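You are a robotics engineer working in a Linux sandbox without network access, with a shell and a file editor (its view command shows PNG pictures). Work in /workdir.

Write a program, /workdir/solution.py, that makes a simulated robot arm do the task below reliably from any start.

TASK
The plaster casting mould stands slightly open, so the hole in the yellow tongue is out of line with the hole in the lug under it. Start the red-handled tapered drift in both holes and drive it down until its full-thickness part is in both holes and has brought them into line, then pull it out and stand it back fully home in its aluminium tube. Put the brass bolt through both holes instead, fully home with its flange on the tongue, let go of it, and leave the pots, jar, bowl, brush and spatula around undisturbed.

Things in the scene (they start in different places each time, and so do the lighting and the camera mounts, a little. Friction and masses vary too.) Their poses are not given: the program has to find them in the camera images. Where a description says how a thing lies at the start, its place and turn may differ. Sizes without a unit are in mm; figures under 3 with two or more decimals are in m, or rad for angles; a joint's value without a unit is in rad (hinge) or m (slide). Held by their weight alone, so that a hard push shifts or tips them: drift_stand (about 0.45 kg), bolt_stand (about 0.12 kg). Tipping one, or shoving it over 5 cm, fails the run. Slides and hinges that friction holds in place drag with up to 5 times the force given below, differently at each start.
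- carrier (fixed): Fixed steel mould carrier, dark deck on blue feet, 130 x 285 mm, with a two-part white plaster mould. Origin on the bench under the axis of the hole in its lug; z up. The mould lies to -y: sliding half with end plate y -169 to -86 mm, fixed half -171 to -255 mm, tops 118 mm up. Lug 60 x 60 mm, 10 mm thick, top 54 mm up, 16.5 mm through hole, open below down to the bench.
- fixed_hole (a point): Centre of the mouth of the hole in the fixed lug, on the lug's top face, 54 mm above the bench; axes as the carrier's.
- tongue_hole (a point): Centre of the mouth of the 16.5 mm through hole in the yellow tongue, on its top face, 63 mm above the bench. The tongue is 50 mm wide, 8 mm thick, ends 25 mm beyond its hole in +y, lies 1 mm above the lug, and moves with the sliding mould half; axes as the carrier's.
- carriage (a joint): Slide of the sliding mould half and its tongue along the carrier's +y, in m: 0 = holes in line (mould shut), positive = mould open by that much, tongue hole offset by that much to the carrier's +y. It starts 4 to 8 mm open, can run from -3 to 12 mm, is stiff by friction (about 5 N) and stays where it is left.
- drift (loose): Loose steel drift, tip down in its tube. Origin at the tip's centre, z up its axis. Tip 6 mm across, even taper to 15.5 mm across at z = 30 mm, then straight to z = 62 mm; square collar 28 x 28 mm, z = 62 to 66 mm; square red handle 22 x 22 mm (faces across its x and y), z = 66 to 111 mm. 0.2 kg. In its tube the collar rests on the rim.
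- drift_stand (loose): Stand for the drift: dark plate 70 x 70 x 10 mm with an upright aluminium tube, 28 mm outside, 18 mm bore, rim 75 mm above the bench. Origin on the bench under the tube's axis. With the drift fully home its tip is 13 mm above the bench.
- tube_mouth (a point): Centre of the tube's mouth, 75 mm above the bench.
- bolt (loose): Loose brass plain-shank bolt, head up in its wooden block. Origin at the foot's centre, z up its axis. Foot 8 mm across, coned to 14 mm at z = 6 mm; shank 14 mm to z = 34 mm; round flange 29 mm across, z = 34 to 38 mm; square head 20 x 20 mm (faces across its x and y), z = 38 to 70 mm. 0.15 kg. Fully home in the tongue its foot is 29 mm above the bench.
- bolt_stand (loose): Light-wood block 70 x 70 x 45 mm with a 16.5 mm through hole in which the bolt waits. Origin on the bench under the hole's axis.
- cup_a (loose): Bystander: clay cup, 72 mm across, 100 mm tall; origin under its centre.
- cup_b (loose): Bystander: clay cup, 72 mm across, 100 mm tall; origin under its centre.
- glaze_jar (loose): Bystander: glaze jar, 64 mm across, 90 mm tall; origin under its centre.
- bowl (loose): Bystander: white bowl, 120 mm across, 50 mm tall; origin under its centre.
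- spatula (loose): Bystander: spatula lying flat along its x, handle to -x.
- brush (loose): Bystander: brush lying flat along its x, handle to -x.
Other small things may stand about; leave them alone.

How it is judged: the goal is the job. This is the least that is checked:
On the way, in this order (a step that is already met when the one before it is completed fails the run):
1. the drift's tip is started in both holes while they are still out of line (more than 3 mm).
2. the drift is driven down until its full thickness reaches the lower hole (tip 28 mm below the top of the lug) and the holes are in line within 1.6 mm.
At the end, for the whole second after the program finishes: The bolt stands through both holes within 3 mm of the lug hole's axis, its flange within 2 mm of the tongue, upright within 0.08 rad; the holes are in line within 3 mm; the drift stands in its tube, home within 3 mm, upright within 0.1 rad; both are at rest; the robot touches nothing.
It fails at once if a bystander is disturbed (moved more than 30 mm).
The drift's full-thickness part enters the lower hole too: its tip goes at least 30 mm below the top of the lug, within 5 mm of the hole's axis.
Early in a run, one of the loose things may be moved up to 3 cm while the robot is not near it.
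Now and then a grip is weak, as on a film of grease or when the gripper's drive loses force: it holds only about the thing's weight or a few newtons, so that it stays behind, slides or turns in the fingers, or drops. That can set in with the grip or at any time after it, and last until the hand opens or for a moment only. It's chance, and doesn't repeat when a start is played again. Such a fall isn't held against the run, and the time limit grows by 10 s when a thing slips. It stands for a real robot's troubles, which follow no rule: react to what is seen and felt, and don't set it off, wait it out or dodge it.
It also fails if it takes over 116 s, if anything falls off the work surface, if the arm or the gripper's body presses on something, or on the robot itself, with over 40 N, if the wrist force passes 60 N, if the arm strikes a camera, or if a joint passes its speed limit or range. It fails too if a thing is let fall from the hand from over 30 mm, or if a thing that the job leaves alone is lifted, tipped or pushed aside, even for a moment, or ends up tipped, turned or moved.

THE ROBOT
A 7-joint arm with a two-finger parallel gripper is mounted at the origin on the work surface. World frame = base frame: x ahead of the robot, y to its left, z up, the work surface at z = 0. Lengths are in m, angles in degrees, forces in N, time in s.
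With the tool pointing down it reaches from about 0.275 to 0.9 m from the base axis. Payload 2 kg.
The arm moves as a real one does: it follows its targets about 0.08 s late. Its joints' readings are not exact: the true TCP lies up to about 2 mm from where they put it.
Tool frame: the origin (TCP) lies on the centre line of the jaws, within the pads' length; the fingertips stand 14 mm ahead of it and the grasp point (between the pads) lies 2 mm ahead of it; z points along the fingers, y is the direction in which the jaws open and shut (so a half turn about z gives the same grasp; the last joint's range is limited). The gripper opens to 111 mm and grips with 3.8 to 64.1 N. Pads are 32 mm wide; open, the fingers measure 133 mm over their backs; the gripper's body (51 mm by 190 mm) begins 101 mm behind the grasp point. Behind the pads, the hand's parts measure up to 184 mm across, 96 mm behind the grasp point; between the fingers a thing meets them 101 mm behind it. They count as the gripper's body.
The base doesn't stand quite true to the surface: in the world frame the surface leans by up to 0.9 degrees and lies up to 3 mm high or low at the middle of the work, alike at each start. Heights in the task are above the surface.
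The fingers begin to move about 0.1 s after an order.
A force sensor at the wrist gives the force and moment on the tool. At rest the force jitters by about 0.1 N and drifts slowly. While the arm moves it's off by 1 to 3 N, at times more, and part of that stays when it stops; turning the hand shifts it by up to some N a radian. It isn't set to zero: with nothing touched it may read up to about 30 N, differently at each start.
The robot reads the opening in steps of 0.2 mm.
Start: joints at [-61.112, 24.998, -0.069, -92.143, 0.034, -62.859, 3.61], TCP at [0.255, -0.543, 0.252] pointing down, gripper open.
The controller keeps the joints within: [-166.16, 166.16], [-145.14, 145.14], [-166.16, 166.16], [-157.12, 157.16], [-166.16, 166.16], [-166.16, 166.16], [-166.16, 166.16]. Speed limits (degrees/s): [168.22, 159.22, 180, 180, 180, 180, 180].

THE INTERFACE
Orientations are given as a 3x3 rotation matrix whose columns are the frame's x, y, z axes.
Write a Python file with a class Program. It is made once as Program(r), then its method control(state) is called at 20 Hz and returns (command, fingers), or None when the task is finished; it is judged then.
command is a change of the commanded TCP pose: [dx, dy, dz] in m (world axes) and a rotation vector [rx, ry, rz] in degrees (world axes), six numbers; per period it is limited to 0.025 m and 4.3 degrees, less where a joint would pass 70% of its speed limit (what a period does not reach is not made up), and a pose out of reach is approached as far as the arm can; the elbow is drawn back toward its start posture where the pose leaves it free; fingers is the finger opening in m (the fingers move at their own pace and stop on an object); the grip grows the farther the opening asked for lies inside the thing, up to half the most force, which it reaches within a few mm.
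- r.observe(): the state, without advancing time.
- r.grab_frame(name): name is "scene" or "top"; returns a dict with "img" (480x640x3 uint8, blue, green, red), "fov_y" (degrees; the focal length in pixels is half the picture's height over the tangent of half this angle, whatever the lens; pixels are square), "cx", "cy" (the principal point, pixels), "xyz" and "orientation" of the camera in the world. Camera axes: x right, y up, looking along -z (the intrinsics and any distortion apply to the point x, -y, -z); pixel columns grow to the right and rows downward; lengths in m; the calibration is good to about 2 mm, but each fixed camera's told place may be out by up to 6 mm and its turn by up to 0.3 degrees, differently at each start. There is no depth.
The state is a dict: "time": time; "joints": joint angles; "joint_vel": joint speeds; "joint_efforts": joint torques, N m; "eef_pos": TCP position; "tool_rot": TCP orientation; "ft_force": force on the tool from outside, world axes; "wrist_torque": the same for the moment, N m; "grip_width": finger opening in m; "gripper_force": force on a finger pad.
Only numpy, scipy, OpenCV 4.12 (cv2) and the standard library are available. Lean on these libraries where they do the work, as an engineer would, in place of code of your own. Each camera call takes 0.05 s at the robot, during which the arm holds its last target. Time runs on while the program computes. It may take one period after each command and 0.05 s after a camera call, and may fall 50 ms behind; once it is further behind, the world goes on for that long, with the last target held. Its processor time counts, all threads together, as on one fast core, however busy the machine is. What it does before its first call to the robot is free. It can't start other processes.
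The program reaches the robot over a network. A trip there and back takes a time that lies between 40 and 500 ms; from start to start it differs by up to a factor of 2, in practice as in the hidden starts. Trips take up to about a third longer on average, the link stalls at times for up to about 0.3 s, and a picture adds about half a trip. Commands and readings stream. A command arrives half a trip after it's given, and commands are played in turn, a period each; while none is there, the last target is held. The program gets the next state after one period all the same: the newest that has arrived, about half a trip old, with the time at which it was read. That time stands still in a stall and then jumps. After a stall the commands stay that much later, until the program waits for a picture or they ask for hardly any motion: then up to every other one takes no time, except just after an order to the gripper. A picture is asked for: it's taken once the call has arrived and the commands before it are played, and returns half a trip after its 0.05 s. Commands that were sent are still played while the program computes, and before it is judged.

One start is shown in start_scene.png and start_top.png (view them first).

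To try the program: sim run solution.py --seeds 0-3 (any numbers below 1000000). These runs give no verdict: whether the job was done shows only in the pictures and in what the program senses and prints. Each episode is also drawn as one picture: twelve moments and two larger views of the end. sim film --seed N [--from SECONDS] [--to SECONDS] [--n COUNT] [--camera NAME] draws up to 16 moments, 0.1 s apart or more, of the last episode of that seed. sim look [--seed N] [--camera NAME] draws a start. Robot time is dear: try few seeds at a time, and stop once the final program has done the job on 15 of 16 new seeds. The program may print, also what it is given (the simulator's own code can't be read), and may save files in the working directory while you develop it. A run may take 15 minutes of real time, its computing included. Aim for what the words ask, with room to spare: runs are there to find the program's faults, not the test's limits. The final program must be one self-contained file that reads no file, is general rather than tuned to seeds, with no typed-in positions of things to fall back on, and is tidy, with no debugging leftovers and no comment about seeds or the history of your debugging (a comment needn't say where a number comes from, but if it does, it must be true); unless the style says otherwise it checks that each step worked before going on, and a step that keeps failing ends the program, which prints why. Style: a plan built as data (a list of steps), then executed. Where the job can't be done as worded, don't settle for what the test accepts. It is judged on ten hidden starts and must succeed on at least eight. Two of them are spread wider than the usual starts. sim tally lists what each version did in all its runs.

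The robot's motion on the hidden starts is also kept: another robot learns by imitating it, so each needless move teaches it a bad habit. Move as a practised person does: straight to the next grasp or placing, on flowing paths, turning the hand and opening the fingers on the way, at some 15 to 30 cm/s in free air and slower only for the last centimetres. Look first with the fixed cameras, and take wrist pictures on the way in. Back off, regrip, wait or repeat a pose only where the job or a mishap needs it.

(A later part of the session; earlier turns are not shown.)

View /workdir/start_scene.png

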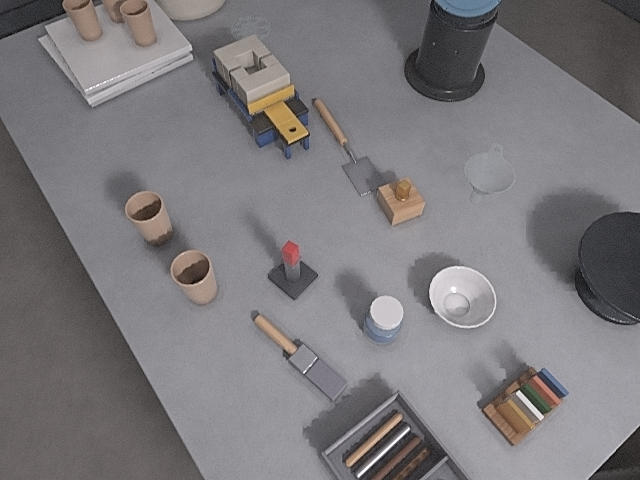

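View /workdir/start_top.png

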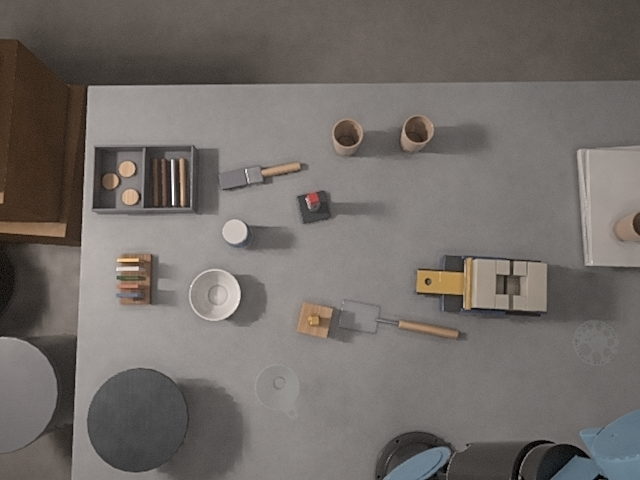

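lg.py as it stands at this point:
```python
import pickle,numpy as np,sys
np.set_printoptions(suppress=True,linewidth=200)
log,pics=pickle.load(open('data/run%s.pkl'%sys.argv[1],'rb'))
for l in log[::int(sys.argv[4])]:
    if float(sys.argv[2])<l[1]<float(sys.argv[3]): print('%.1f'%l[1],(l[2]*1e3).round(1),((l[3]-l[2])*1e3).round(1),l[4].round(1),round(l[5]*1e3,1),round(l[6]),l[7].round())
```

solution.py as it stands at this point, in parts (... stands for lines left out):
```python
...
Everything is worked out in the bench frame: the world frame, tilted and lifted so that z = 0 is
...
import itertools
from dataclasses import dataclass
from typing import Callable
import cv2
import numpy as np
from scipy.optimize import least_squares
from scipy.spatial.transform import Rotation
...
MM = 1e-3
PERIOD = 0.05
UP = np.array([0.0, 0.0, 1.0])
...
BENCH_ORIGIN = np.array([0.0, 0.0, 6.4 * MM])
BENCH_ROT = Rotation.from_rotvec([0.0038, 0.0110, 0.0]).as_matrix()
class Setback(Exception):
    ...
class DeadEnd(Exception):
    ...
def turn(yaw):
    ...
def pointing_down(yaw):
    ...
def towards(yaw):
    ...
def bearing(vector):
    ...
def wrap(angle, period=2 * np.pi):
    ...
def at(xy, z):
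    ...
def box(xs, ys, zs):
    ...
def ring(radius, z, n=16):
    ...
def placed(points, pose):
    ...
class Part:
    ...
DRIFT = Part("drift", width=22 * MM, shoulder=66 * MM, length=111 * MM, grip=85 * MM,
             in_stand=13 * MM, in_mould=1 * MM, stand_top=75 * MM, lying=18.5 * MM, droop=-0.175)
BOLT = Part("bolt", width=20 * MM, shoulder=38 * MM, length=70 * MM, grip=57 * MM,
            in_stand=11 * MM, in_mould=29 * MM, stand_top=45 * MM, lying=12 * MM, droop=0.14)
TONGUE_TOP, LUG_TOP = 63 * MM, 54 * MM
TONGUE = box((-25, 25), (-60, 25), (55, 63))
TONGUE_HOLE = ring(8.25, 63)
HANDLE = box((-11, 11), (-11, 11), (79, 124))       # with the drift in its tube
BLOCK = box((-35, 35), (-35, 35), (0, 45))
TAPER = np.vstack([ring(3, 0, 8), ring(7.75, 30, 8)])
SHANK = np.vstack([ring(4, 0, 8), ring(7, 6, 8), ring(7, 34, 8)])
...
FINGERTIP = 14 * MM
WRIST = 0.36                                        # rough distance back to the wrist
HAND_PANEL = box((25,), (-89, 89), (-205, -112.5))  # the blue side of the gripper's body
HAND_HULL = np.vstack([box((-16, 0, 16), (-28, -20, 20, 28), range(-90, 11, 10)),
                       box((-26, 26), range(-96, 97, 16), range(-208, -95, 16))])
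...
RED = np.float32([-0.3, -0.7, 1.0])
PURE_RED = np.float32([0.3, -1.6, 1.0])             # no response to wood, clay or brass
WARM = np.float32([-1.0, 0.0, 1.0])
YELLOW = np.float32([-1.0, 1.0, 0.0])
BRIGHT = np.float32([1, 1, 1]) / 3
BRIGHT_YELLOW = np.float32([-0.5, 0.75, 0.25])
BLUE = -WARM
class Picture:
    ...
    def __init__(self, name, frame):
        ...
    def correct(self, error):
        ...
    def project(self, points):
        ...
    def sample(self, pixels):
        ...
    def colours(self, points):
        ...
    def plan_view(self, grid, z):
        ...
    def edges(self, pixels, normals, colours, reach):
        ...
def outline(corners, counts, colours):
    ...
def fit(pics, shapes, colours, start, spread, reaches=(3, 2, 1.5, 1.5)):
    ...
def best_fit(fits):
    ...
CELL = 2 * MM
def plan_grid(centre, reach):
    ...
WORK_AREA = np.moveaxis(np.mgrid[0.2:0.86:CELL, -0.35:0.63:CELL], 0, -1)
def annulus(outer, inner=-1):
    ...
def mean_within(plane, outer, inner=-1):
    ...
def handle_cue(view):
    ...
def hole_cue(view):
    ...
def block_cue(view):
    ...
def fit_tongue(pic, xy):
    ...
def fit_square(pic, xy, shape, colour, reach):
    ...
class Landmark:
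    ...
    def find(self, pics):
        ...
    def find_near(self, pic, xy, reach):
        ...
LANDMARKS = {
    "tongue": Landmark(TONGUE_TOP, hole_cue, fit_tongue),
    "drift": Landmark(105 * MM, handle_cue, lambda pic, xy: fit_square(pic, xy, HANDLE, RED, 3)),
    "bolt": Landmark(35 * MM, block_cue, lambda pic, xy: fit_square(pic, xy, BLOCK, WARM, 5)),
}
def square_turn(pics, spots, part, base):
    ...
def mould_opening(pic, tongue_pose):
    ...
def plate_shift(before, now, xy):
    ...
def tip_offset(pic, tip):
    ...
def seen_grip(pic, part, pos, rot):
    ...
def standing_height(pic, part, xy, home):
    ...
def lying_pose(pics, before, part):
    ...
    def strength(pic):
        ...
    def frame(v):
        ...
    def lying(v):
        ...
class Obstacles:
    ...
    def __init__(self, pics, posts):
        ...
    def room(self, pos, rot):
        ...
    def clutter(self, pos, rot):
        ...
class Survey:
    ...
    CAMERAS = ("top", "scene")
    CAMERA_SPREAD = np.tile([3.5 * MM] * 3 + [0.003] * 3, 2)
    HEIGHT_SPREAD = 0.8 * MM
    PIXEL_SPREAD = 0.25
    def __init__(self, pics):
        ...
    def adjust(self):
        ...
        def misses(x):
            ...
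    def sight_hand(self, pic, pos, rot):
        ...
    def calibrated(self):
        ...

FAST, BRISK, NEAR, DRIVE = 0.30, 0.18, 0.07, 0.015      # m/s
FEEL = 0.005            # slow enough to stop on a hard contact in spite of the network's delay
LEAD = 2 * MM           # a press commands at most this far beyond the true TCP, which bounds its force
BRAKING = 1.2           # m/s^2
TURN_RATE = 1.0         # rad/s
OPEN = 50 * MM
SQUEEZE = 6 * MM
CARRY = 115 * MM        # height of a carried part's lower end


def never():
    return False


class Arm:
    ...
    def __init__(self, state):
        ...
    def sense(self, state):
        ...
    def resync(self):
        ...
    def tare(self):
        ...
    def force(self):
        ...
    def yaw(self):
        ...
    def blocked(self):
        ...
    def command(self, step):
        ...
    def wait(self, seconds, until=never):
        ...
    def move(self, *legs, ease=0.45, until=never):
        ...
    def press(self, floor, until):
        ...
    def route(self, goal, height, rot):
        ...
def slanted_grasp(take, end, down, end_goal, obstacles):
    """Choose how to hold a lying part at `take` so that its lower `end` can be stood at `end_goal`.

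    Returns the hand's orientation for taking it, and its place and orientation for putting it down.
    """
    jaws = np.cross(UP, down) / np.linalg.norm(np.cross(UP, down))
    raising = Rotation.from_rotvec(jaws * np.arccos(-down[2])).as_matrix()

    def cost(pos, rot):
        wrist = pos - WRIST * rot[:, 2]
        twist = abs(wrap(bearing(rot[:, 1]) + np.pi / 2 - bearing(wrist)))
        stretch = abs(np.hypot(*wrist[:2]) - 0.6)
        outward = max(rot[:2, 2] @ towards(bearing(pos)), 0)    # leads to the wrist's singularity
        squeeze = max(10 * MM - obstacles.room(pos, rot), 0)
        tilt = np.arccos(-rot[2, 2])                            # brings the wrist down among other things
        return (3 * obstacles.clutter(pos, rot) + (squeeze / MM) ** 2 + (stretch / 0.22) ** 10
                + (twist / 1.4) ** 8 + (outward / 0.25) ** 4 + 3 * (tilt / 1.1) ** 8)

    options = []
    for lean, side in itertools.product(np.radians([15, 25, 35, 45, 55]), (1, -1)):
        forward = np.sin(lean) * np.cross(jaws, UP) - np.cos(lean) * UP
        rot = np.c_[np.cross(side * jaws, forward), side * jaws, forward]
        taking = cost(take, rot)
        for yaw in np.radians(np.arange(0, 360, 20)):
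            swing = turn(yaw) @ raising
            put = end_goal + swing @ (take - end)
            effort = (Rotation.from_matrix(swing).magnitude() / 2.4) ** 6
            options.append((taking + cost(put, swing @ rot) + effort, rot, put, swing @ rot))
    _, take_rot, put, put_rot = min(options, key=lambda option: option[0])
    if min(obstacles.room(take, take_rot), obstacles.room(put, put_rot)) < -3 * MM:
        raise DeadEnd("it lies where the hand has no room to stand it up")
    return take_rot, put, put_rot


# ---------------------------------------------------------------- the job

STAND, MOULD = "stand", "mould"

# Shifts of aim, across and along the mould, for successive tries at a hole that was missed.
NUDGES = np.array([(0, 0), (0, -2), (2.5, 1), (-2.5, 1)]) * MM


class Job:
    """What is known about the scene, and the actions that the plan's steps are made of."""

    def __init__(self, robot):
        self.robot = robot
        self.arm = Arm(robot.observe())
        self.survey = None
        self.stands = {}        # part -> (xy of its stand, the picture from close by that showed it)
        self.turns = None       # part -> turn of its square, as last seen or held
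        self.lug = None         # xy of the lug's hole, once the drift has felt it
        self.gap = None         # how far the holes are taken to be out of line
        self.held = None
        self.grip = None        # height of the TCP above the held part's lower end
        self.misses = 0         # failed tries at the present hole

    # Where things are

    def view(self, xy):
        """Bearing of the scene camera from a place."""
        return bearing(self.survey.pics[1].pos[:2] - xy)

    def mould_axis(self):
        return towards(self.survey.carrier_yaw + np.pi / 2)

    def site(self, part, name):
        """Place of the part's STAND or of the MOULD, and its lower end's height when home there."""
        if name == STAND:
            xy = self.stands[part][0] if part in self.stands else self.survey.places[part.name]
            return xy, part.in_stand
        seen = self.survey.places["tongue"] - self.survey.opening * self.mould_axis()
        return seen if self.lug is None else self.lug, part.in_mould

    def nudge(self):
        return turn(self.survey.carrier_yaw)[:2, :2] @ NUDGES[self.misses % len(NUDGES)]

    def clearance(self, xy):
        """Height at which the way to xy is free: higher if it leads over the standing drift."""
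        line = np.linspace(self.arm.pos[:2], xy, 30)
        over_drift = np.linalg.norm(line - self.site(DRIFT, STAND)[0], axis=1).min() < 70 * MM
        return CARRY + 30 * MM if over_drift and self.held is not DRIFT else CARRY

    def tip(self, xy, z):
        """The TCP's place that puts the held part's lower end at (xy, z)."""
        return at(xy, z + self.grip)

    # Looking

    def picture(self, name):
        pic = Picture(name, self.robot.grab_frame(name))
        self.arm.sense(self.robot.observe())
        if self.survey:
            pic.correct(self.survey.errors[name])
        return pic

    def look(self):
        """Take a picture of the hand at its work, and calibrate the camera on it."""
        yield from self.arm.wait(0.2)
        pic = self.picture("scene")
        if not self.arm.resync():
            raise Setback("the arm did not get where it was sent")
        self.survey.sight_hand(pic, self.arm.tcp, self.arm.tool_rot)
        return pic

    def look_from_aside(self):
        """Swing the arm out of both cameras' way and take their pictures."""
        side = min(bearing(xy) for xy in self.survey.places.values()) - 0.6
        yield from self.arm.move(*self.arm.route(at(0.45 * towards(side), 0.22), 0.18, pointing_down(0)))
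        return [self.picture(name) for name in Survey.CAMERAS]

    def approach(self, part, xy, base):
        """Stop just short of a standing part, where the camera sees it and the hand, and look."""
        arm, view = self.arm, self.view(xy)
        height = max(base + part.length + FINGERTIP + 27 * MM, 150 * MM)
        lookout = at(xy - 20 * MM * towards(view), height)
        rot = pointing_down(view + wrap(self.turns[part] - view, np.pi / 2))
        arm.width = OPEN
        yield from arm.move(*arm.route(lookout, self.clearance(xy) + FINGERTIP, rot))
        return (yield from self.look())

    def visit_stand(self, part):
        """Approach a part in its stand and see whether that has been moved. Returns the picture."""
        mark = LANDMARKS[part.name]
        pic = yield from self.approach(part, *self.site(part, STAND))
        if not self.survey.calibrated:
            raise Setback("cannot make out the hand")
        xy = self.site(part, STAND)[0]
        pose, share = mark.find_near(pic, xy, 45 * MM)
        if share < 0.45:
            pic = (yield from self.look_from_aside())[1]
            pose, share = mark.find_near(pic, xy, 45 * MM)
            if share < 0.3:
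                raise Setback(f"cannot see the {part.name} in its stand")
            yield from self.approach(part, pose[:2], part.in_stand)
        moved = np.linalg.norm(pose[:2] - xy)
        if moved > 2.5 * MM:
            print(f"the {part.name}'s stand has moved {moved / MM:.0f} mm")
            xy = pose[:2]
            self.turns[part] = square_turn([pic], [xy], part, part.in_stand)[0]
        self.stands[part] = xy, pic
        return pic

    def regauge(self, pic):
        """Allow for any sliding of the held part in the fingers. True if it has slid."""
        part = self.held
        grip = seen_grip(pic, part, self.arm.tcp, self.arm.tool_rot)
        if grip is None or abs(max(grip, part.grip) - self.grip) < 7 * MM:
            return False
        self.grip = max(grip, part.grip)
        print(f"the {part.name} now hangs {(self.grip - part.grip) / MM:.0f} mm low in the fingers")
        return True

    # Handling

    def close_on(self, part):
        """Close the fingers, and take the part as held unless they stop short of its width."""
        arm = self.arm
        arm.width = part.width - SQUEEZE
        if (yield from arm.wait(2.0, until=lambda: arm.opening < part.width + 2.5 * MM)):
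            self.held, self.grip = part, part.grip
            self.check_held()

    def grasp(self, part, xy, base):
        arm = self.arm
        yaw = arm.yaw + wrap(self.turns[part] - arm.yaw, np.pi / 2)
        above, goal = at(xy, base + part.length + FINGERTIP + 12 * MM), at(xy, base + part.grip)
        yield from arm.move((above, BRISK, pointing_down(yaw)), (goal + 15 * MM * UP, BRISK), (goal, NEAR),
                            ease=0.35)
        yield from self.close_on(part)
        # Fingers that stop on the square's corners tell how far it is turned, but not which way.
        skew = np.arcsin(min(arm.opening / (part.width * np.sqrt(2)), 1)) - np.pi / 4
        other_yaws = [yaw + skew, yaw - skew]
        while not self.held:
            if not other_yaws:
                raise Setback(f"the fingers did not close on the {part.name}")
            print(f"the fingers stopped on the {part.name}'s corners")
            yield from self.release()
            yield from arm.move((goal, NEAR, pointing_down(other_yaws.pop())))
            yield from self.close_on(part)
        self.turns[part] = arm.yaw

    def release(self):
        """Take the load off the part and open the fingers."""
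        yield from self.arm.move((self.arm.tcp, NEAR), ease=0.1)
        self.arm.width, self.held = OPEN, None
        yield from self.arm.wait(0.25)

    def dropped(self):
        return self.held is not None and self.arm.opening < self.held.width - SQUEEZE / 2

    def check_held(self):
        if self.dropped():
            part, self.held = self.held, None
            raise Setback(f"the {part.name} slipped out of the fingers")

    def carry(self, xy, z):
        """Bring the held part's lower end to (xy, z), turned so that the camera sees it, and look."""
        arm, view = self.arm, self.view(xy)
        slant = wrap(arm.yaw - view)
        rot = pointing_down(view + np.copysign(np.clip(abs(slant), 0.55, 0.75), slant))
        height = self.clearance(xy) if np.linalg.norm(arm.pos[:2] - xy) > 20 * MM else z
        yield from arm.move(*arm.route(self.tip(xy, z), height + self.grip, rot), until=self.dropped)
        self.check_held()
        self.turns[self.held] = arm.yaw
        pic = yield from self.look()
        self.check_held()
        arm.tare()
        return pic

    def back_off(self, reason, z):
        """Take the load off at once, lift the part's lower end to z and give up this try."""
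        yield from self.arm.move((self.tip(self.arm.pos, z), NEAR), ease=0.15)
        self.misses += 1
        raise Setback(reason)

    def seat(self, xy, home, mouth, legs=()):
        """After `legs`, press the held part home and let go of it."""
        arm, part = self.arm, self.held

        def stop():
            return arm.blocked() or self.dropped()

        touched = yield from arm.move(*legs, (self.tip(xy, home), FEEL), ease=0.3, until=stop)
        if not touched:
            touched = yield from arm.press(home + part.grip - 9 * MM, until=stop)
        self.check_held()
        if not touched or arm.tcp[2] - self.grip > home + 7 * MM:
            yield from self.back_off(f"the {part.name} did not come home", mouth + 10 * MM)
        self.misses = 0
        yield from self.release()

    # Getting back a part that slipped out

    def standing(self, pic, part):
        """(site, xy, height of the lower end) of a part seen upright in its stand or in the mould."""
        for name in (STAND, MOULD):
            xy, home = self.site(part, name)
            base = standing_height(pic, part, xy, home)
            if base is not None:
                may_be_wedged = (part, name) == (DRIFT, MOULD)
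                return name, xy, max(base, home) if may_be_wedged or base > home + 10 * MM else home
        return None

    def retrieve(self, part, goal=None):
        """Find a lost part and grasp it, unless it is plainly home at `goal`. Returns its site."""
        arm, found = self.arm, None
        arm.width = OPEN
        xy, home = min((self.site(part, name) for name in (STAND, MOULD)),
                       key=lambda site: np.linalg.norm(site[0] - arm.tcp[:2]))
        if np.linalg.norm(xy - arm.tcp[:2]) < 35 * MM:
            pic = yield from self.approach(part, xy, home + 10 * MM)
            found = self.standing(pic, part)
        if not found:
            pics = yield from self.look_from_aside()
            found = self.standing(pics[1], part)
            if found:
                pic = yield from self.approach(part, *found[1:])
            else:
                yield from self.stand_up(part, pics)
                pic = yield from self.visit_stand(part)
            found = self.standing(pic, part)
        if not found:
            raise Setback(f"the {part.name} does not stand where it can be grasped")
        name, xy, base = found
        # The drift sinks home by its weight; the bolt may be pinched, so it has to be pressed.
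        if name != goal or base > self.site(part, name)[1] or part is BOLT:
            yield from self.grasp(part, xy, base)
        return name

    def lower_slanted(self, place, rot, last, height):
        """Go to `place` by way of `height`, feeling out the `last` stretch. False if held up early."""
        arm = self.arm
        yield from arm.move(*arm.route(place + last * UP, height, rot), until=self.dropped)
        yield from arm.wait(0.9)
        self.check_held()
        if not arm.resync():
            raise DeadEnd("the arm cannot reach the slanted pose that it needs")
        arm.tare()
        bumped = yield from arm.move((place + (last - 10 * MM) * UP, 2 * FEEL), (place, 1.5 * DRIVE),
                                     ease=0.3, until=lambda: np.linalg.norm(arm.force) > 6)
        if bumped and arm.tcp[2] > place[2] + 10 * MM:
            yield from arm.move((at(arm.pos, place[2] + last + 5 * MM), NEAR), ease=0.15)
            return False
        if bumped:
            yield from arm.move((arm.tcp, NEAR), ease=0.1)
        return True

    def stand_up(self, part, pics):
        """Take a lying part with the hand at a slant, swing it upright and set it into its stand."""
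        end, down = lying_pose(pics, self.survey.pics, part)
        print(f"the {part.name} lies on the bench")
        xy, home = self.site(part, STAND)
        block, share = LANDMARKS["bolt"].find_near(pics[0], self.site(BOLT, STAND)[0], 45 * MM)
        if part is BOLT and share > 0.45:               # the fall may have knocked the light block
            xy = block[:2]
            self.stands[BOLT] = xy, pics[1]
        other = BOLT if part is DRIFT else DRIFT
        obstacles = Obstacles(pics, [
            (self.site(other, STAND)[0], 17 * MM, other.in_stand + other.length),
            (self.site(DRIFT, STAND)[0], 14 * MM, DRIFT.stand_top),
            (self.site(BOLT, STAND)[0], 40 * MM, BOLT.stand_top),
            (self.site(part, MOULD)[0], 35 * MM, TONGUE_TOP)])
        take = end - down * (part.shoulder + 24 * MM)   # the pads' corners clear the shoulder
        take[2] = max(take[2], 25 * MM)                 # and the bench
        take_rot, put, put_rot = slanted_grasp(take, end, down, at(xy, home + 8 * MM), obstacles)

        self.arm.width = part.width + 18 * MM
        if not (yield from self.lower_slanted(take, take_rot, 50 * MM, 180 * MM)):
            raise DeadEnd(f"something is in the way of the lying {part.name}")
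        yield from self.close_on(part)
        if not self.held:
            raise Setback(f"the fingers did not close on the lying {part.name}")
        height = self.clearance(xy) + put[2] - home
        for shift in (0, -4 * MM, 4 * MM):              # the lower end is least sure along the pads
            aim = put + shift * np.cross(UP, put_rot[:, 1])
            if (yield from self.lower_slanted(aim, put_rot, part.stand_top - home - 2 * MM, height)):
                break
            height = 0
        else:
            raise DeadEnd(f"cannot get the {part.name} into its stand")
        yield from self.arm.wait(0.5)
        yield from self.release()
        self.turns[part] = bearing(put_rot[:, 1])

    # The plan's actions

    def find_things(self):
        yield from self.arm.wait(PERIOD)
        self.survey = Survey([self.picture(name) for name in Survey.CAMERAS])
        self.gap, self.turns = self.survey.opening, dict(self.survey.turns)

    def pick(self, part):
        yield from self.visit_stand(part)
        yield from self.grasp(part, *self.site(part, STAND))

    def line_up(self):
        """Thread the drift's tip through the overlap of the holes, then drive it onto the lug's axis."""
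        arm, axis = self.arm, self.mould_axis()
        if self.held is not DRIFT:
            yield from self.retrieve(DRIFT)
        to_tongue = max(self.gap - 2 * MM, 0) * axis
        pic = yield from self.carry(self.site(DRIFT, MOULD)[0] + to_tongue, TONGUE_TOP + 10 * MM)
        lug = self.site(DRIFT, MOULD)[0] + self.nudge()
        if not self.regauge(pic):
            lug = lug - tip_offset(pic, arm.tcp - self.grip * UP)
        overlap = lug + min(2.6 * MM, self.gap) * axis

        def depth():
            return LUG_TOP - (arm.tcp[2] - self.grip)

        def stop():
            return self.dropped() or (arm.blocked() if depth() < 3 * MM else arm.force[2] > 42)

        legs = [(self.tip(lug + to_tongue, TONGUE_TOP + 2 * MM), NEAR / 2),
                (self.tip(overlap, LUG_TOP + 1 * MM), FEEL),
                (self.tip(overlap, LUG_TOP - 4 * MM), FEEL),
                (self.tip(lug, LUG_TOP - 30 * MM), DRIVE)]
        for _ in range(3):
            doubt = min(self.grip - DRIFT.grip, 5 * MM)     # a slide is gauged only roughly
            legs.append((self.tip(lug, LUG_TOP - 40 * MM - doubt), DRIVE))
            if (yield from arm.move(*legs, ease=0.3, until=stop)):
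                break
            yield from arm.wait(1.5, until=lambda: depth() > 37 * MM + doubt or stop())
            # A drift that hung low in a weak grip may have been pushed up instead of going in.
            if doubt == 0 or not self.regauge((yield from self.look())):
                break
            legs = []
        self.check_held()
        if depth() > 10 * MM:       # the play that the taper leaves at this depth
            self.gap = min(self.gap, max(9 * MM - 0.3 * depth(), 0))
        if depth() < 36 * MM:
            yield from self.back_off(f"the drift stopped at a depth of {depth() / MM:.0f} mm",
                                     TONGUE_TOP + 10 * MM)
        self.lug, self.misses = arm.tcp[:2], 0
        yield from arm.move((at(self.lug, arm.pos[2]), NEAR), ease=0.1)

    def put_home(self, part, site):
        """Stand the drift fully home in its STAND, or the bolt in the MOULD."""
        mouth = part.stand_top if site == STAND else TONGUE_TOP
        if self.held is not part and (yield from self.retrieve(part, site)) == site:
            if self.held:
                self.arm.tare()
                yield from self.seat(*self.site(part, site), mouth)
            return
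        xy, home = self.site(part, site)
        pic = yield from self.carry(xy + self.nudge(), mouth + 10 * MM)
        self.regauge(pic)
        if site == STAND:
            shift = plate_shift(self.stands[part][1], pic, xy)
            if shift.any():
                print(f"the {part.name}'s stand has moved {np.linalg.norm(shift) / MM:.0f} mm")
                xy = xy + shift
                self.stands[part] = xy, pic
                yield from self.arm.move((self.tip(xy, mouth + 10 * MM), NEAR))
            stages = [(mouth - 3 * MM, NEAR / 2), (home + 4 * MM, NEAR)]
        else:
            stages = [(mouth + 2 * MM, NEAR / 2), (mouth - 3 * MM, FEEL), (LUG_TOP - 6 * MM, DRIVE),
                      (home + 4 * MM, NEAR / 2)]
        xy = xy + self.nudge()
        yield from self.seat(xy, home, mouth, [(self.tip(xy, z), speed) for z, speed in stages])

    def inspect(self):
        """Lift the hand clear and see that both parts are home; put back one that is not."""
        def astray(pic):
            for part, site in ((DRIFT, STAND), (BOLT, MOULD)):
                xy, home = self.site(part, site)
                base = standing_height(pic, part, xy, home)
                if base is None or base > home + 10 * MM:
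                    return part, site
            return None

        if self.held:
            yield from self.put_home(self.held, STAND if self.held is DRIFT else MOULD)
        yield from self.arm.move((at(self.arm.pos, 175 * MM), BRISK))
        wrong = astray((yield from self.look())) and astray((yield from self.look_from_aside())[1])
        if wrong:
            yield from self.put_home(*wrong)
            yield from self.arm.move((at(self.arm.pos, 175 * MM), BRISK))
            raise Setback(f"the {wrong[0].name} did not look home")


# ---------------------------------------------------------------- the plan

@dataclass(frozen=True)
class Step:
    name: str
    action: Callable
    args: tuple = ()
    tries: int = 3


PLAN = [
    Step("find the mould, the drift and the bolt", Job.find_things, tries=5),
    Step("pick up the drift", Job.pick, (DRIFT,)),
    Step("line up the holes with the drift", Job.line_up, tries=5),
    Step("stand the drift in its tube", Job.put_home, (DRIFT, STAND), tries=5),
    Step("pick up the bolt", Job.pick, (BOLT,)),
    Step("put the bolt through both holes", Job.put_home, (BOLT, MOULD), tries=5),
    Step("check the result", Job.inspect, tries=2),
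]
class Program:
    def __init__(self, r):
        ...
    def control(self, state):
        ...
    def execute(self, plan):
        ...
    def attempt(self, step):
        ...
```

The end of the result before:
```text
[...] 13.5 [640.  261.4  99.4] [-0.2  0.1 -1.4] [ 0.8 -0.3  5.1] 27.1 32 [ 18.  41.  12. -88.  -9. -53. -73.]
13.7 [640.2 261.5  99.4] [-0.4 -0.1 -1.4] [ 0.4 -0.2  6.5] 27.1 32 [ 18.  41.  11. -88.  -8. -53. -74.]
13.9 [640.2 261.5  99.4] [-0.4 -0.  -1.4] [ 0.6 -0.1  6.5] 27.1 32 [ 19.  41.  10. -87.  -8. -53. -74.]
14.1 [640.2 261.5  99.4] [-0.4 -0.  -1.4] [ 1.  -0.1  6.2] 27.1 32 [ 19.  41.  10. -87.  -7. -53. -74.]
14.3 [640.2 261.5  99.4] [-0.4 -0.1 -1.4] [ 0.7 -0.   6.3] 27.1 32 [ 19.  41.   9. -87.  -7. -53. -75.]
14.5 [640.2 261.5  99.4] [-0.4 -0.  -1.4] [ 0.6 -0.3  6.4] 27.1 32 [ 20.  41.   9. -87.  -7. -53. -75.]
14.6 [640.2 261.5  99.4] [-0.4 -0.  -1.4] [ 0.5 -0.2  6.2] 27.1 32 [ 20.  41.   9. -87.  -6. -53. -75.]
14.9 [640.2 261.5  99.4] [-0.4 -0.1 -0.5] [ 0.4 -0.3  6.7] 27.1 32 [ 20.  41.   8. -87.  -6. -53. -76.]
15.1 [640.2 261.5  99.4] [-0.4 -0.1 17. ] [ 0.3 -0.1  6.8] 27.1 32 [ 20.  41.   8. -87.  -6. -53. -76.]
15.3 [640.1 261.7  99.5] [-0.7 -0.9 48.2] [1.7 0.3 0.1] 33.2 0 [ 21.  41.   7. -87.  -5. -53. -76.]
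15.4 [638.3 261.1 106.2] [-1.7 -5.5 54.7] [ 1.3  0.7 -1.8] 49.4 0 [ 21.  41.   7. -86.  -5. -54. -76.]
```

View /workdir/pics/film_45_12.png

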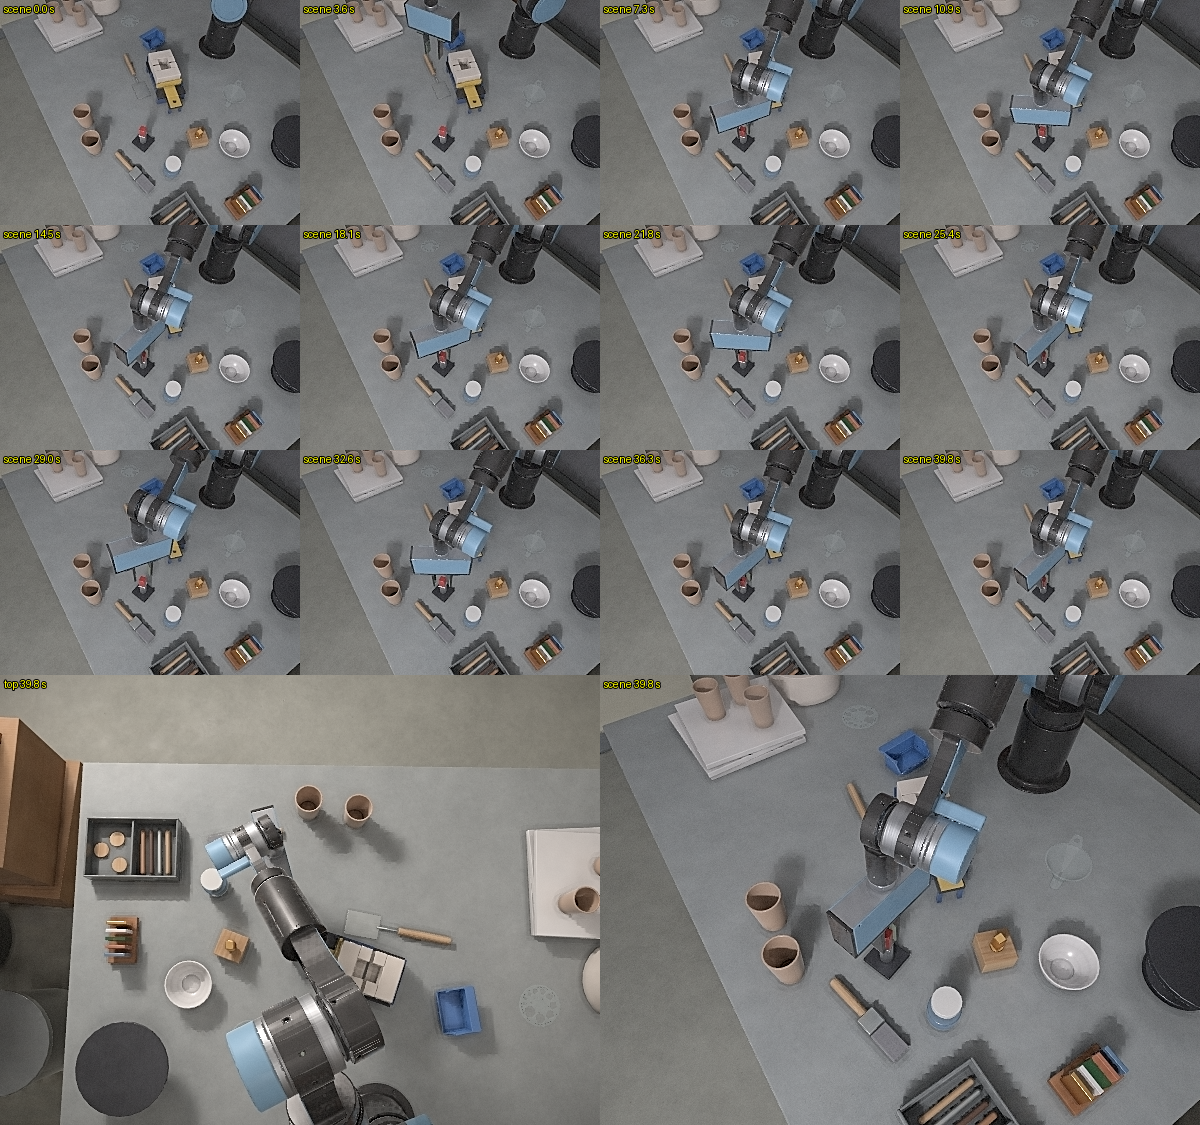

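```bash
cd /workdir && cat > t14.py <<'E'
import pickle,glob,numpy as np
import solution as S
D=lambda a:int(round(np.degrees(S.wrap(a,np.pi/2))))
for f in sorted(glob.glob('data/run*.pkl')):
    log,pics=pickle.load(open(f,'rb'))[:2]
    P=[S.Picture(p[1],p[2]) for p in pics]
    if P[0].name!='top' or P[1].name!='scene': continue
    out=[]
    for part in (S.DRIFT,S.BOLT):
        for p in P[:2]: p.correct(np.zeros(6))
        poses,sh=zip(*S.LANDMARKS[part.name].find(P[:2]))
        both=S.square_turn(P[:2],poses,part,part.in_stand)[0]
        e=[S.square_turn([P[k]],[poses[k]],part,part.in_stand)[0] for k in (0,1)]
        out.append(f"{part.name} both {D(both):4d} d(top,scene) {[D(x-both) for x in e]} fit {[D(p[2]-both) for p in poses]}")
    print(f,' | '.join(out))
log,pics=pickle.load(open('data/run015.pkl','rb'))
print([ (p[0][:8],D(S.bearing(p[4][:,0]))) for p in pics])
import cv2
P=[S.Picture(p[1],p[2]) for p in pics]; sv=S.Survey(P[:2]); ims=[]
for p in P[:5]:
    p.correct(sv.errors[p.name]); u,v=p.project(S.at(sv.places['drift'],.105)).round().astype(int)
    ims.append(cv2.resize(p.img[v-20:v+20,u-15:u+15].astype(np.uint8),None,fx=9,fy=9,interpolation=cv2.INTER_CUBIC))
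    print(D(S.square_turn([p],[sv.places['drift']],S.DRIFT,.013)[0]))
cv2.imwrite('pics/z.png',np.hstack(ims))
E
python3 t14.py
```

View /workdir/pics/z.png

```text
data/run000.pkl drift both   -3 d(top,scene) [9, 3] fit [1, 3] | bolt both  -15 d(top,scene) [0, -3] fit [5, 5]
data/run001.pkl drift both   -3 d(top,scene) [0, -3] fit [2, 5] | bolt both   27 d(top,scene) [0, 0] fit [-5, -5]
data/run002.pkl drift both   33 d(top,scene) [0, 0] fit [-17, 2] | bolt both   33 d(top,scene) [-18, 9] fit [-16, -16]
data/run003.pkl drift both   15 d(top,scene) [0, 0] fit [1, -1] | bolt both   36 d(top,scene) [0, 9] fit [-27, -28]
data/run004.pkl drift both    3 d(top,scene) [0, 0] fit [6, 3] | bolt both  -15 d(top,scene) [6, 0] fit [20, 19]
data/run005.pkl drift both   -3 d(top,scene) [9, 3] fit [1, 3] | bolt both  -15 d(top,scene) [0, -3] fit [5, 5]
data/run006.pkl drift both    3 d(top,scene) [0, 0] fit [6, 3] | bolt both  -15 d(top,scene) [6, 0] fit [20, 19]
data/run007.pkl drift both   -3 d(top,scene) [9, 3] fit [1, 3] | bolt both  -15 d(top,scene) [0, -3] fit [5, 5]
data/run008.pkl drift both    3 d(top,scene) [0, 0] fit [6, 3] | bolt both  -15 d(top,scene) [6, 0] fit [20, 19]
data/run009.pkl drift both  -21 d(top,scene) [0, -6] fit [0, -1] | bolt both  -15 d(top,scene) [3, -6] fit [6, 6]
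data/run010.pkl drift both   33 d(top,scene) [0, 0] fit [-17, 2] | bolt both   33 d(top,scene) [-18, 9] fit [-16, -16]
data/run011.pkl drift both   -6 d(top,scene) [3, 0] fit [-2, 3] | bolt both  -12 d(top,scene) [0, 0] fit [16, 16]
data/run012.pkl drift both  -15 d(top,scene) [-6, 0] fit [-6, -3] | bolt both    6 d(top,scene) [-3, 0] fit [-15, -15]
data/run013.pkl drift both   -6 d(top,scene) [3, 0] fit [-2, 3] | bolt both  -12 d(top,scene) [0, 0] fit [16, 16]
data/run014.pkl drift both    9 d(top,scene) [0, 3] fit [2, 3] | bolt both   -3 d(top,scene) [0, 0] fit [-14, -14]
data/run015.pkl drift both  -42 d(top,scene) [3, -3] fit [-8, -8] | bolt both    0 d(top,scene) [-15, 3] fit [-20, -21]
[('find', 25), ('find', 25), ('pick up ', -11), ('pick up ', -11), ('pick up ', -11)]
-39
-45
39
42
-45
```

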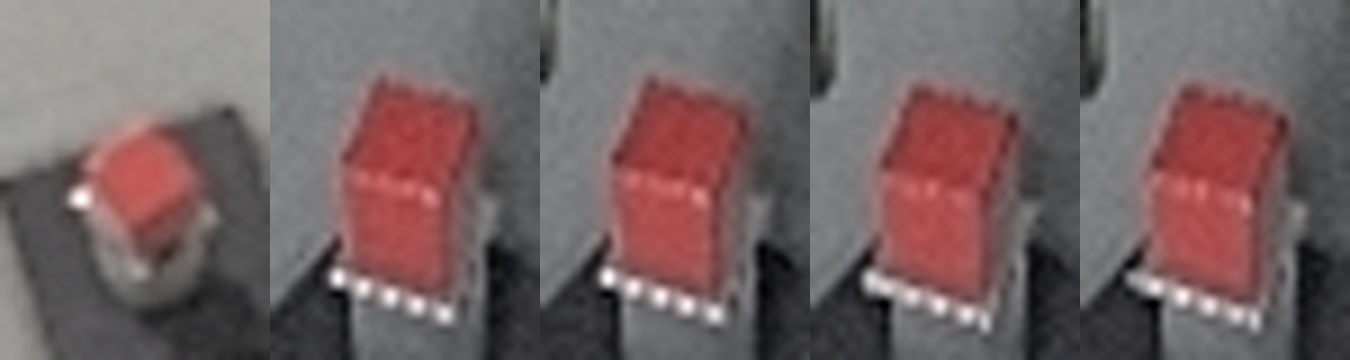

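```bash
cd /workdir && python3 - <<'E'
s=open('solution.py').read()
a=s.index("    def close_on(self, part):"); b=s.index("    def release(self):")
s=s[:a]+'''    def close_on(self, part):
        """Close the fingers. True unless they stop well short of the part's width."""
        arm = self.arm
        arm.width = part.width - SQUEEZE
        closed = yield from arm.wait(2.0, until=lambda: arm.opening < part.width + ASKEW)
        if closed:
            self.held, self.grip = part, part.grip
            self.check_held()
        return closed

    def grasp(self, part, xy, base):
        arm = self.arm
        yaw = arm.yaw + wrap(self.turns[part] - arm.yaw, np.pi / 2)
        above, goal = at(xy, base + part.length + FINGERTIP + 12 * MM), at(xy, base + part.grip)
        yield from arm.move((above, BRISK, pointing_down(yaw)), (goal + 15 * MM * UP, BRISK), (goal, NEAR),
                            ease=0.35)
        other_yaws = [yaw + np.pi / 6, yaw - np.pi / 6]     # one of the three suits any turn of a square
        while not (yield from self.close_on(part)):
            if not other_yaws:
                raise Setback(f"the fingers did not close on the {part.name}")
            print(f"the fingers stopped on the {part.name}'s corners")
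            yield from self.release()
            yield from arm.move((goal, NEAR, pointing_down(other_yaws.pop())))
        self.turns[part] = arm.yaw

'''+s[b:]
def rep(a,b):
    global s
    assert s.count(a)==1,a
    s=s.replace(a,b)
rep("""        yield from self.close_on(part)
        if not self.held:
""","""        if not (yield from self.close_on(part)):
""")
rep("SQUEEZE = 6 * MM\n","SQUEEZE = 6 * MM\nASKEW = 4.5 * MM        # extra opening of a sound grip on a square that is turned by about 0.35 rad\n")
open('solution.py','w').write(s)
E
awk 'length>110' solution.py
cat solution.py hook.py > dev.py; cat >> dev.py <<'E'
_ft = Job.find_things
def _find(self):
    yield from _ft(self)
    self.turns[DRIFT] += 0.12; self.turns[BOLT] -= 0.7
PLAN[0] = Step("find", _find)
INJ=[lambda s,j,a: s.startswith('stand the drift') and j.held is DRIFT]
E
sim run dev.py --seeds 12; python3 lg.py 016 5.5 60 10 | cut -c1-100
```

```text
seed 12: ran (46.66 s, 0.28 s of it while the program computed)
  peaks (forces smoothed over 0.04 s; joint_speed as a share of its limit): {'wrist_N': 22.04, 'joint_speed': 0.39}
  printed:
      INJECT 0 15.275 [0.436 0.191 0.099]
    16.8 s, stand the drift in its tube: the drift slipped out of the fingers
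    the fingers stopped on the bolt's corners
    done after 45.2 s
    data/run016.pkl
seed 12 drawn, picture: /workdir/pics/film_46_12.png
1 run
6.0 [638.9 261.4 111.1] [  0.7  -0.2 -13.1] [ 1.1 -0.8 -1.2] 50.1 0 [ 14.  39.  17. -89. -13. -55. -
6.5 [639.8 261.   99.2] [-0.1  0.2 -1.2] [ 1.8 -0.6  0.4] 29.8 0 [ 16.  40.  15. -89. -11. -53. -21.
7.0 [639.6 261.2  99.1] [ 0.1 -0.  54.6] [ 1.9 -0.1 -1.4] 21.9 32 [ 17.  41.  12. -88.  -9. -53. -22
7.5 [639.9 261.2 174. ] [-72.6 -23.1  26. ] [ 2.5 -0.2 -0.8] 21.9 32 [ 18.  36.  12. -84.  -7. -61. 
8.0 [548.6 231.7 201.7] [-107.   -33.8  -12.8] [ 1.2  0.4 -0.8] 21.9 32 [ 19.  26.  10. -98.  -5. -5
8.5 [437.6 196.6 183.4] [ -0.8  -0.2 -25.4] [ 1.3  0.1 -1.4] 21.9 32 [  22.   17.    8. -115.   -3. 
9.4 [436.8 196.5 158.8] [-0.6 -0.8 -8.5] [-0.4 -0.3 -0.1] 21.9 32 [  24.   19.    6. -116.   -2.  -4
9.9 [436.  195.5 149.3] [ 0.2 -0.2 -1.8] [-0.  -0.6 -0.3] 21.9 32 [  25.   20.    4. -116.   -1.  -4
10.4 [435.9 195.1 147.2] [ 0.1 -0.2 -2.2] [-0.1 -0.4 -0.2] 21.9 32 [  26.   21.    2. -116.   -1.  -
10.9 [435.9 194.7 144.8] [-0.  -0.2 -2.2] [-0.4 -0.5 -0.1] 21.9 32 [  27.   21.    1. -116.    0.  -
11.4 [435.8 194.4 142.5] [-0.1 -0.2 -2.4] [-0.2 -0.5 -0.2] 21.9 32 [  28.   22.    0. -116.    1.  -
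11.9 [435.8 194.1 140.1] [-0.1 -0.  -2.4] [0.4 0.3 0.1] 21.9 32 [  29.   22.   -1. -116.    1.  -42.
12.4 [435.7 194.1 137.6] [-0.   0.  -2.7] [ 0.2  0.  -0.1] 21.9 32 [  29.   22.   -1. -116.    2.  -
12.9 [435.9 194.1 135.3] [-0.4 -0.6 -7.3] [0.2 0.3 0.3] 21.9 32 [  30.   23.   -2. -116.    2.  -42.
13.4 [436.1 193.4 127.5] [-0.8 -0.7 -7. ] [1.2 0.3 1.7] 21.9 32 [  30.   24.   -2. -116.    2.  -41.
13.9 [436.3 192.8 120.2] [-1.2 -0.7 -7.1] [2.4 0.4 9.3] 21.9 32 [  30.   24.   -3. -116.    3.  -40.
14.4 [436.  191.7 112.6] [-1.1 -0.  -7.1] [ 3.1 -1.   6.7] 21.9 32 [  30.   25.   -3. -117.    3.  -
14.9 [435.7 190.9 104.7] [-0.8  0.7 -5.6] [ 4.6 -3.8  5.2] 21.9 32 [  30.   26.   -3. -117.    3.  -
15.4 [435.7 190.8  99.4] [0.  0.  6.3] [ 5.  -3.5  5.3] 21.9 32 [  31.   26.   -4. -117.    3.  -37.
15.9 [433. 190. 115.] [ 7.5  2.5 72.8] [ 0.3 -1.   1.1] 30.9 0 [  31.   25.   -4. -116.    3.  -40. 
16.4 [448.  195.9 198.1] [118.9  40.2   1.9] [-1.  -1.1  1.6] 26.2 0 [  31.   19.   -4. -110.    2. 
16.9 [586.8 243.2 201.4] [28.5  6.6 -1.6] [ 1.1 -0.4  2.8] 16.0 0 [ 24.  31.   2. -90.  -0. -60. -62
17.4 [610.  242.3 200.8] [-42.7 -86.9   4.5] [-0.   0.9  1.9] 49.4 0 [ 23.  33.   2. -86.  -1. -61. 
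17.9 [555.7 135.6 208.3] [-43.8 -89.1   3.4] [-0.2 -1.1  3.1] 50.1 0 [ 22.  27.  -7. -97.   4. -57. 
18.4 [503.2  32.4 214.2] [-46.6 -94.5   3.9] [-0.8 -0.5  1.5] 50.1 0 [  19.   22.  -15. -105.    7. 
19.7 [439.9 -94.7 220.6] [-0.1 -0.1 -0.7] [-1.2 -0.8  1.7] 50.1 0 [  10.   18.  -22. -110.    8.  -5
20.2 [439.4 -91.8 218.7] [ -4.2  67.2 -16.1] [-0.  -2.5  2.3] 50.1 0 [   9.   18.  -20. -111.    8. 
20.8 [433.    2.9 196.6] [ -4.6  73.1 -18.8] [-1.6 -1.5  2.3] 50.1 0 [  14.   16.  -11. -116.    4. 
21.3 [426.8 100.2 173.7] [ -4.6  69.1 -18.9] [-0.3 -0.8  2.2] 50.1 0 [  20.   16.   -3. -119.    2. 
22.2 [421.9 176.1 153.6] [ 0.   0.6 -0.8] [-0.  -0.1  1.7] 50.1 0 [  25.   18.    3. -119.   -0.  -4
22.7 [427.3 181.5 149. ] [  8.4   9.3 -50.7] [-0.5 -1.3  1.7] 50.1 0 [  26.   20.    1. -118.    0. 
23.2 [435.  190.6  87.9] [ 0.7  0.2 -1.9] [-0.8 -0.2  1.3] 50.1 0 [  27.   27.    1. -119.    0.  -3
23.7 [435.8 190.5  86.9] [-0.1  0.4  5.5] [ 0.4 -1.9 -1.1] 22.6 32 [  28.   27.   -0. -119.    1.  -
24.2 [435.6 190.7 104.8] [ 0.4  0.3 68.8] [ 2.3 -1.3 -3.1] 22.6 32 [  29.   25.   -1. -117.    2.  -
24.7 [439.7 193.7 190.6] [98.  32.4  9.4] [-1.4 -1.3  1.1] 22.6 32 [  29.   18.   -2. -112.    2.  -
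25.2 [561.3 235.1 202.1] [ 78.1  25.9 -25.1] [ 1.   0.5 -1.4] 22.6 32 [ 24.  28.   3. -94.  -1. -58.
26.1 [639.6 261.  171.6] [ 0.1  0.1 -2.2] [ 0.3 -0.2  0.2] 22.6 32 [ 22.  37.   5. -83.  -3. -61. -6
26.7 [640.7 261.2 168.7] [ -1.   -0.  -20.2] [ 0.3 -0.1  1. ] 22.6 32 [ 22.  38.   5. -83.  -3. -60.
27.1 [639.7 261.1 142.8] [  0.    0.1 -28.8] [ 0.3 -0.4  0.6] 22.6 32 [ 22.  39.   5. -84.  -3. -58.
27.6 [639.6 261.  109.1] [ 0.1  0.2 -8.7] [-0.4 -1.1 -0.7] 22.6 32 [ 22.  41.   4. -85.  -3. -54. -6
28.1 [639.7 261.2 101. ] [-0.1 -0.1 -2.9] [-0.3 -1.   0.5] 22.6 32 [ 23.  42.   4. -86.  -3. -53. -6
28.6 [639.7 261.2  98.5] [ 0.  0. -2.] [-0.  -0.5  2.5] 22.6 32 [ 23.  42.   4. -86.  -2. -53. -65.]
29.1 [639.7 261.1  98.3] [-0.  -0.   0.2] [-2.4 -0.5 13.3] 22.6 32 [ 23.  42.   4. -86.  -2. -53. -6
29.6 [639.4 261.   98.4] [-9.3  4.9 54.4] [ 0.1 -0.1  1.6] 50.1 0 [ 23.  42.   4. -86.  -2. -53. -65
30.2 [638.  262.3 146.3] [-130.2   63.6   12.7] [ 0.9 -0.1  1.9] 50.1 0 [ 23.  39.   3. -84.  -2. -5
30.6 [530.  315.9 161.9] [-101.3   48.9  -11.7] [-0.4 -1.4  1.6] 50.1 0 [ 36.  33.  -3. -94.   3. -5
31.9 [428.9 364.4 150.5] [  6.7   4.4 -18.1] [-0.4 -0.9  1.7] 50.1 0 [  49.   30.   -7. -102.    5. 
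32.3 [439.5 371.7 122.1] [  6.3   3.  -52. ] [-0.  -0.6  3. ] 50.1 0 [  48.   32.   -6. -101.    5. 
32.9 [445.7 374.8  69. ] [ 0.1 -0.2 -1. ] [-0.4 -0.8  1.7] 50.1 0 [  47.   37.   -5. -102.    5.  -4
33.3 [445.7 374.7  68.4] [ 0.  -0.1 -0.4] [-1.1 -0.7  4.4] 26.4 32 [  46.   37.   -4. -103.    5.  -
33.8 [445.8 374.5  68.4] [-0.   0.1 -0.4] [-0.5 -0.5  2.9] 26.4 32 [  46.   37.   -4. -103.    4.  -
34.3 [445.8 374.4  68.4] [ 0.   0.2 -0.4] [-0.  -0.9  2.1] 26.4 32 [  46.   37.   -3. -103.    4.  -
34.8 [445.7 374.4  68.4] [ 0.  0. -0.] [ 0.2 -1.2  1.7] 26.4 32 [  45.   37.   -3. -103.    3.  -41.
35.3 [445.8 374.5  68.9] [-0.1  0.1 -0.8] [-0.2 -1.2  1.8] 49.6 0 [  45.   36.   -3. -103.    3.  -4
35.8 [446.  374.2  69.4] [-0.2  0.4 -1.4] [-0.1 -1.1  1.4] 50.1 0 [  48.   37.   -7. -102.    7.  -4
36.3 [445.8 374.8  68.2] [-0.  -0.1 -0.2] [-0.7 -0.6  1.6] 36.2 0 [  49.   38.   -8. -101.    9.  -4
36.9 [445.7 374.4  68.4] [ 0.1  0.2 17.9] [-0.7 -1.1  0. ] 23.9 32 [  48.   38.   -7. -102.    8.  -
37.3 [444.7 373.5  74.3] [  0.5 -10.   91.4] [-0.6 -1.  -1.5] 23.9 32 [  48.   37.   -7. -102.    7.
37.8 [445.8 372.6 158.3] [  -8.3 -149.5   12.8] [-0.4 -0.8  0.9] 23.9 32 [ 48.  30.  -6. -99.   5. -
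38.3 [438.3 245.6 173.1] [ -2.6 -54.7 -43. ] [-1.2 -1.  -0.6] 23.9 32 [  40.   23.   -9. -109.    5.
39.4 [435.8 191.  130.8] [-0.1 -0.1 -4.8] [ 0.   0.1 -0. ] 23.9 32 [  35.   25.   -9. -115.    6.  -
39.9 [435.7 190.8 124.5] [-0.   0.1 -4.4] [ 0.   0.3 -0.3] 23.9 32 [  34.   25.   -8. -115.    6.  -
40.4 [435.7 190.8 120. ] [ 0.   0.  -2.4] [-0.2  0.1 -0.2] 23.9 32 [  34.   25.   -8. -115.    6.  -
40.9 [435.8 190.9 117.6] [-0.1 -0.1 -6.2] [-0.1  1.   0.7] 23.9 32 [  33.   26.   -7. -116.    6.  -
41.4 [435.9 191.9 111.5] [-0.2 -1.  -9. ] [-0.2  5.8  1.6] 23.9 32 [  33.   26.   -7. -116.    6.  -
41.9 [436.2 192.1 100. ] [ -0.4  -1.3 -10.7] [0.3 6.8 1.4] 23.9 32 [  33.   27.   -6. -116.    6.  -
42.4 [436.4 192.4  89.5] [-0.6 -1.5 -2.6] [-0.5  7.9  2.1] 23.9 32 [  32.   28.   -6. -117.    6.  -
42.9 [436.4 192.5  87. ] [-0.7 -1.6 -2. ] [0.3 7.1 1.5] 23.9 32 [  32.   28.   -6. -117.    6.  -35.
43.4 [436.7 192.7  85.9] [-0. -0.  0.] [-2.3  8.  16.4] 23.9 32 [  32.   28.   -5. -117.    5.  -35.
43.9 [436.3 191.9  86.1] [ 0.3  0.8 18.6] [0.1 0.1 1.5] 47.1 0 [  32.   28.   -5. -117.    5.  -35. 
44.4 [436.1 192.1 123. ] [ 0.5  0.5 51. ] [ 0.5 -0.4  1. ] 50.1 0 [  32.   25.   -6. -115.    4.  -4
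```

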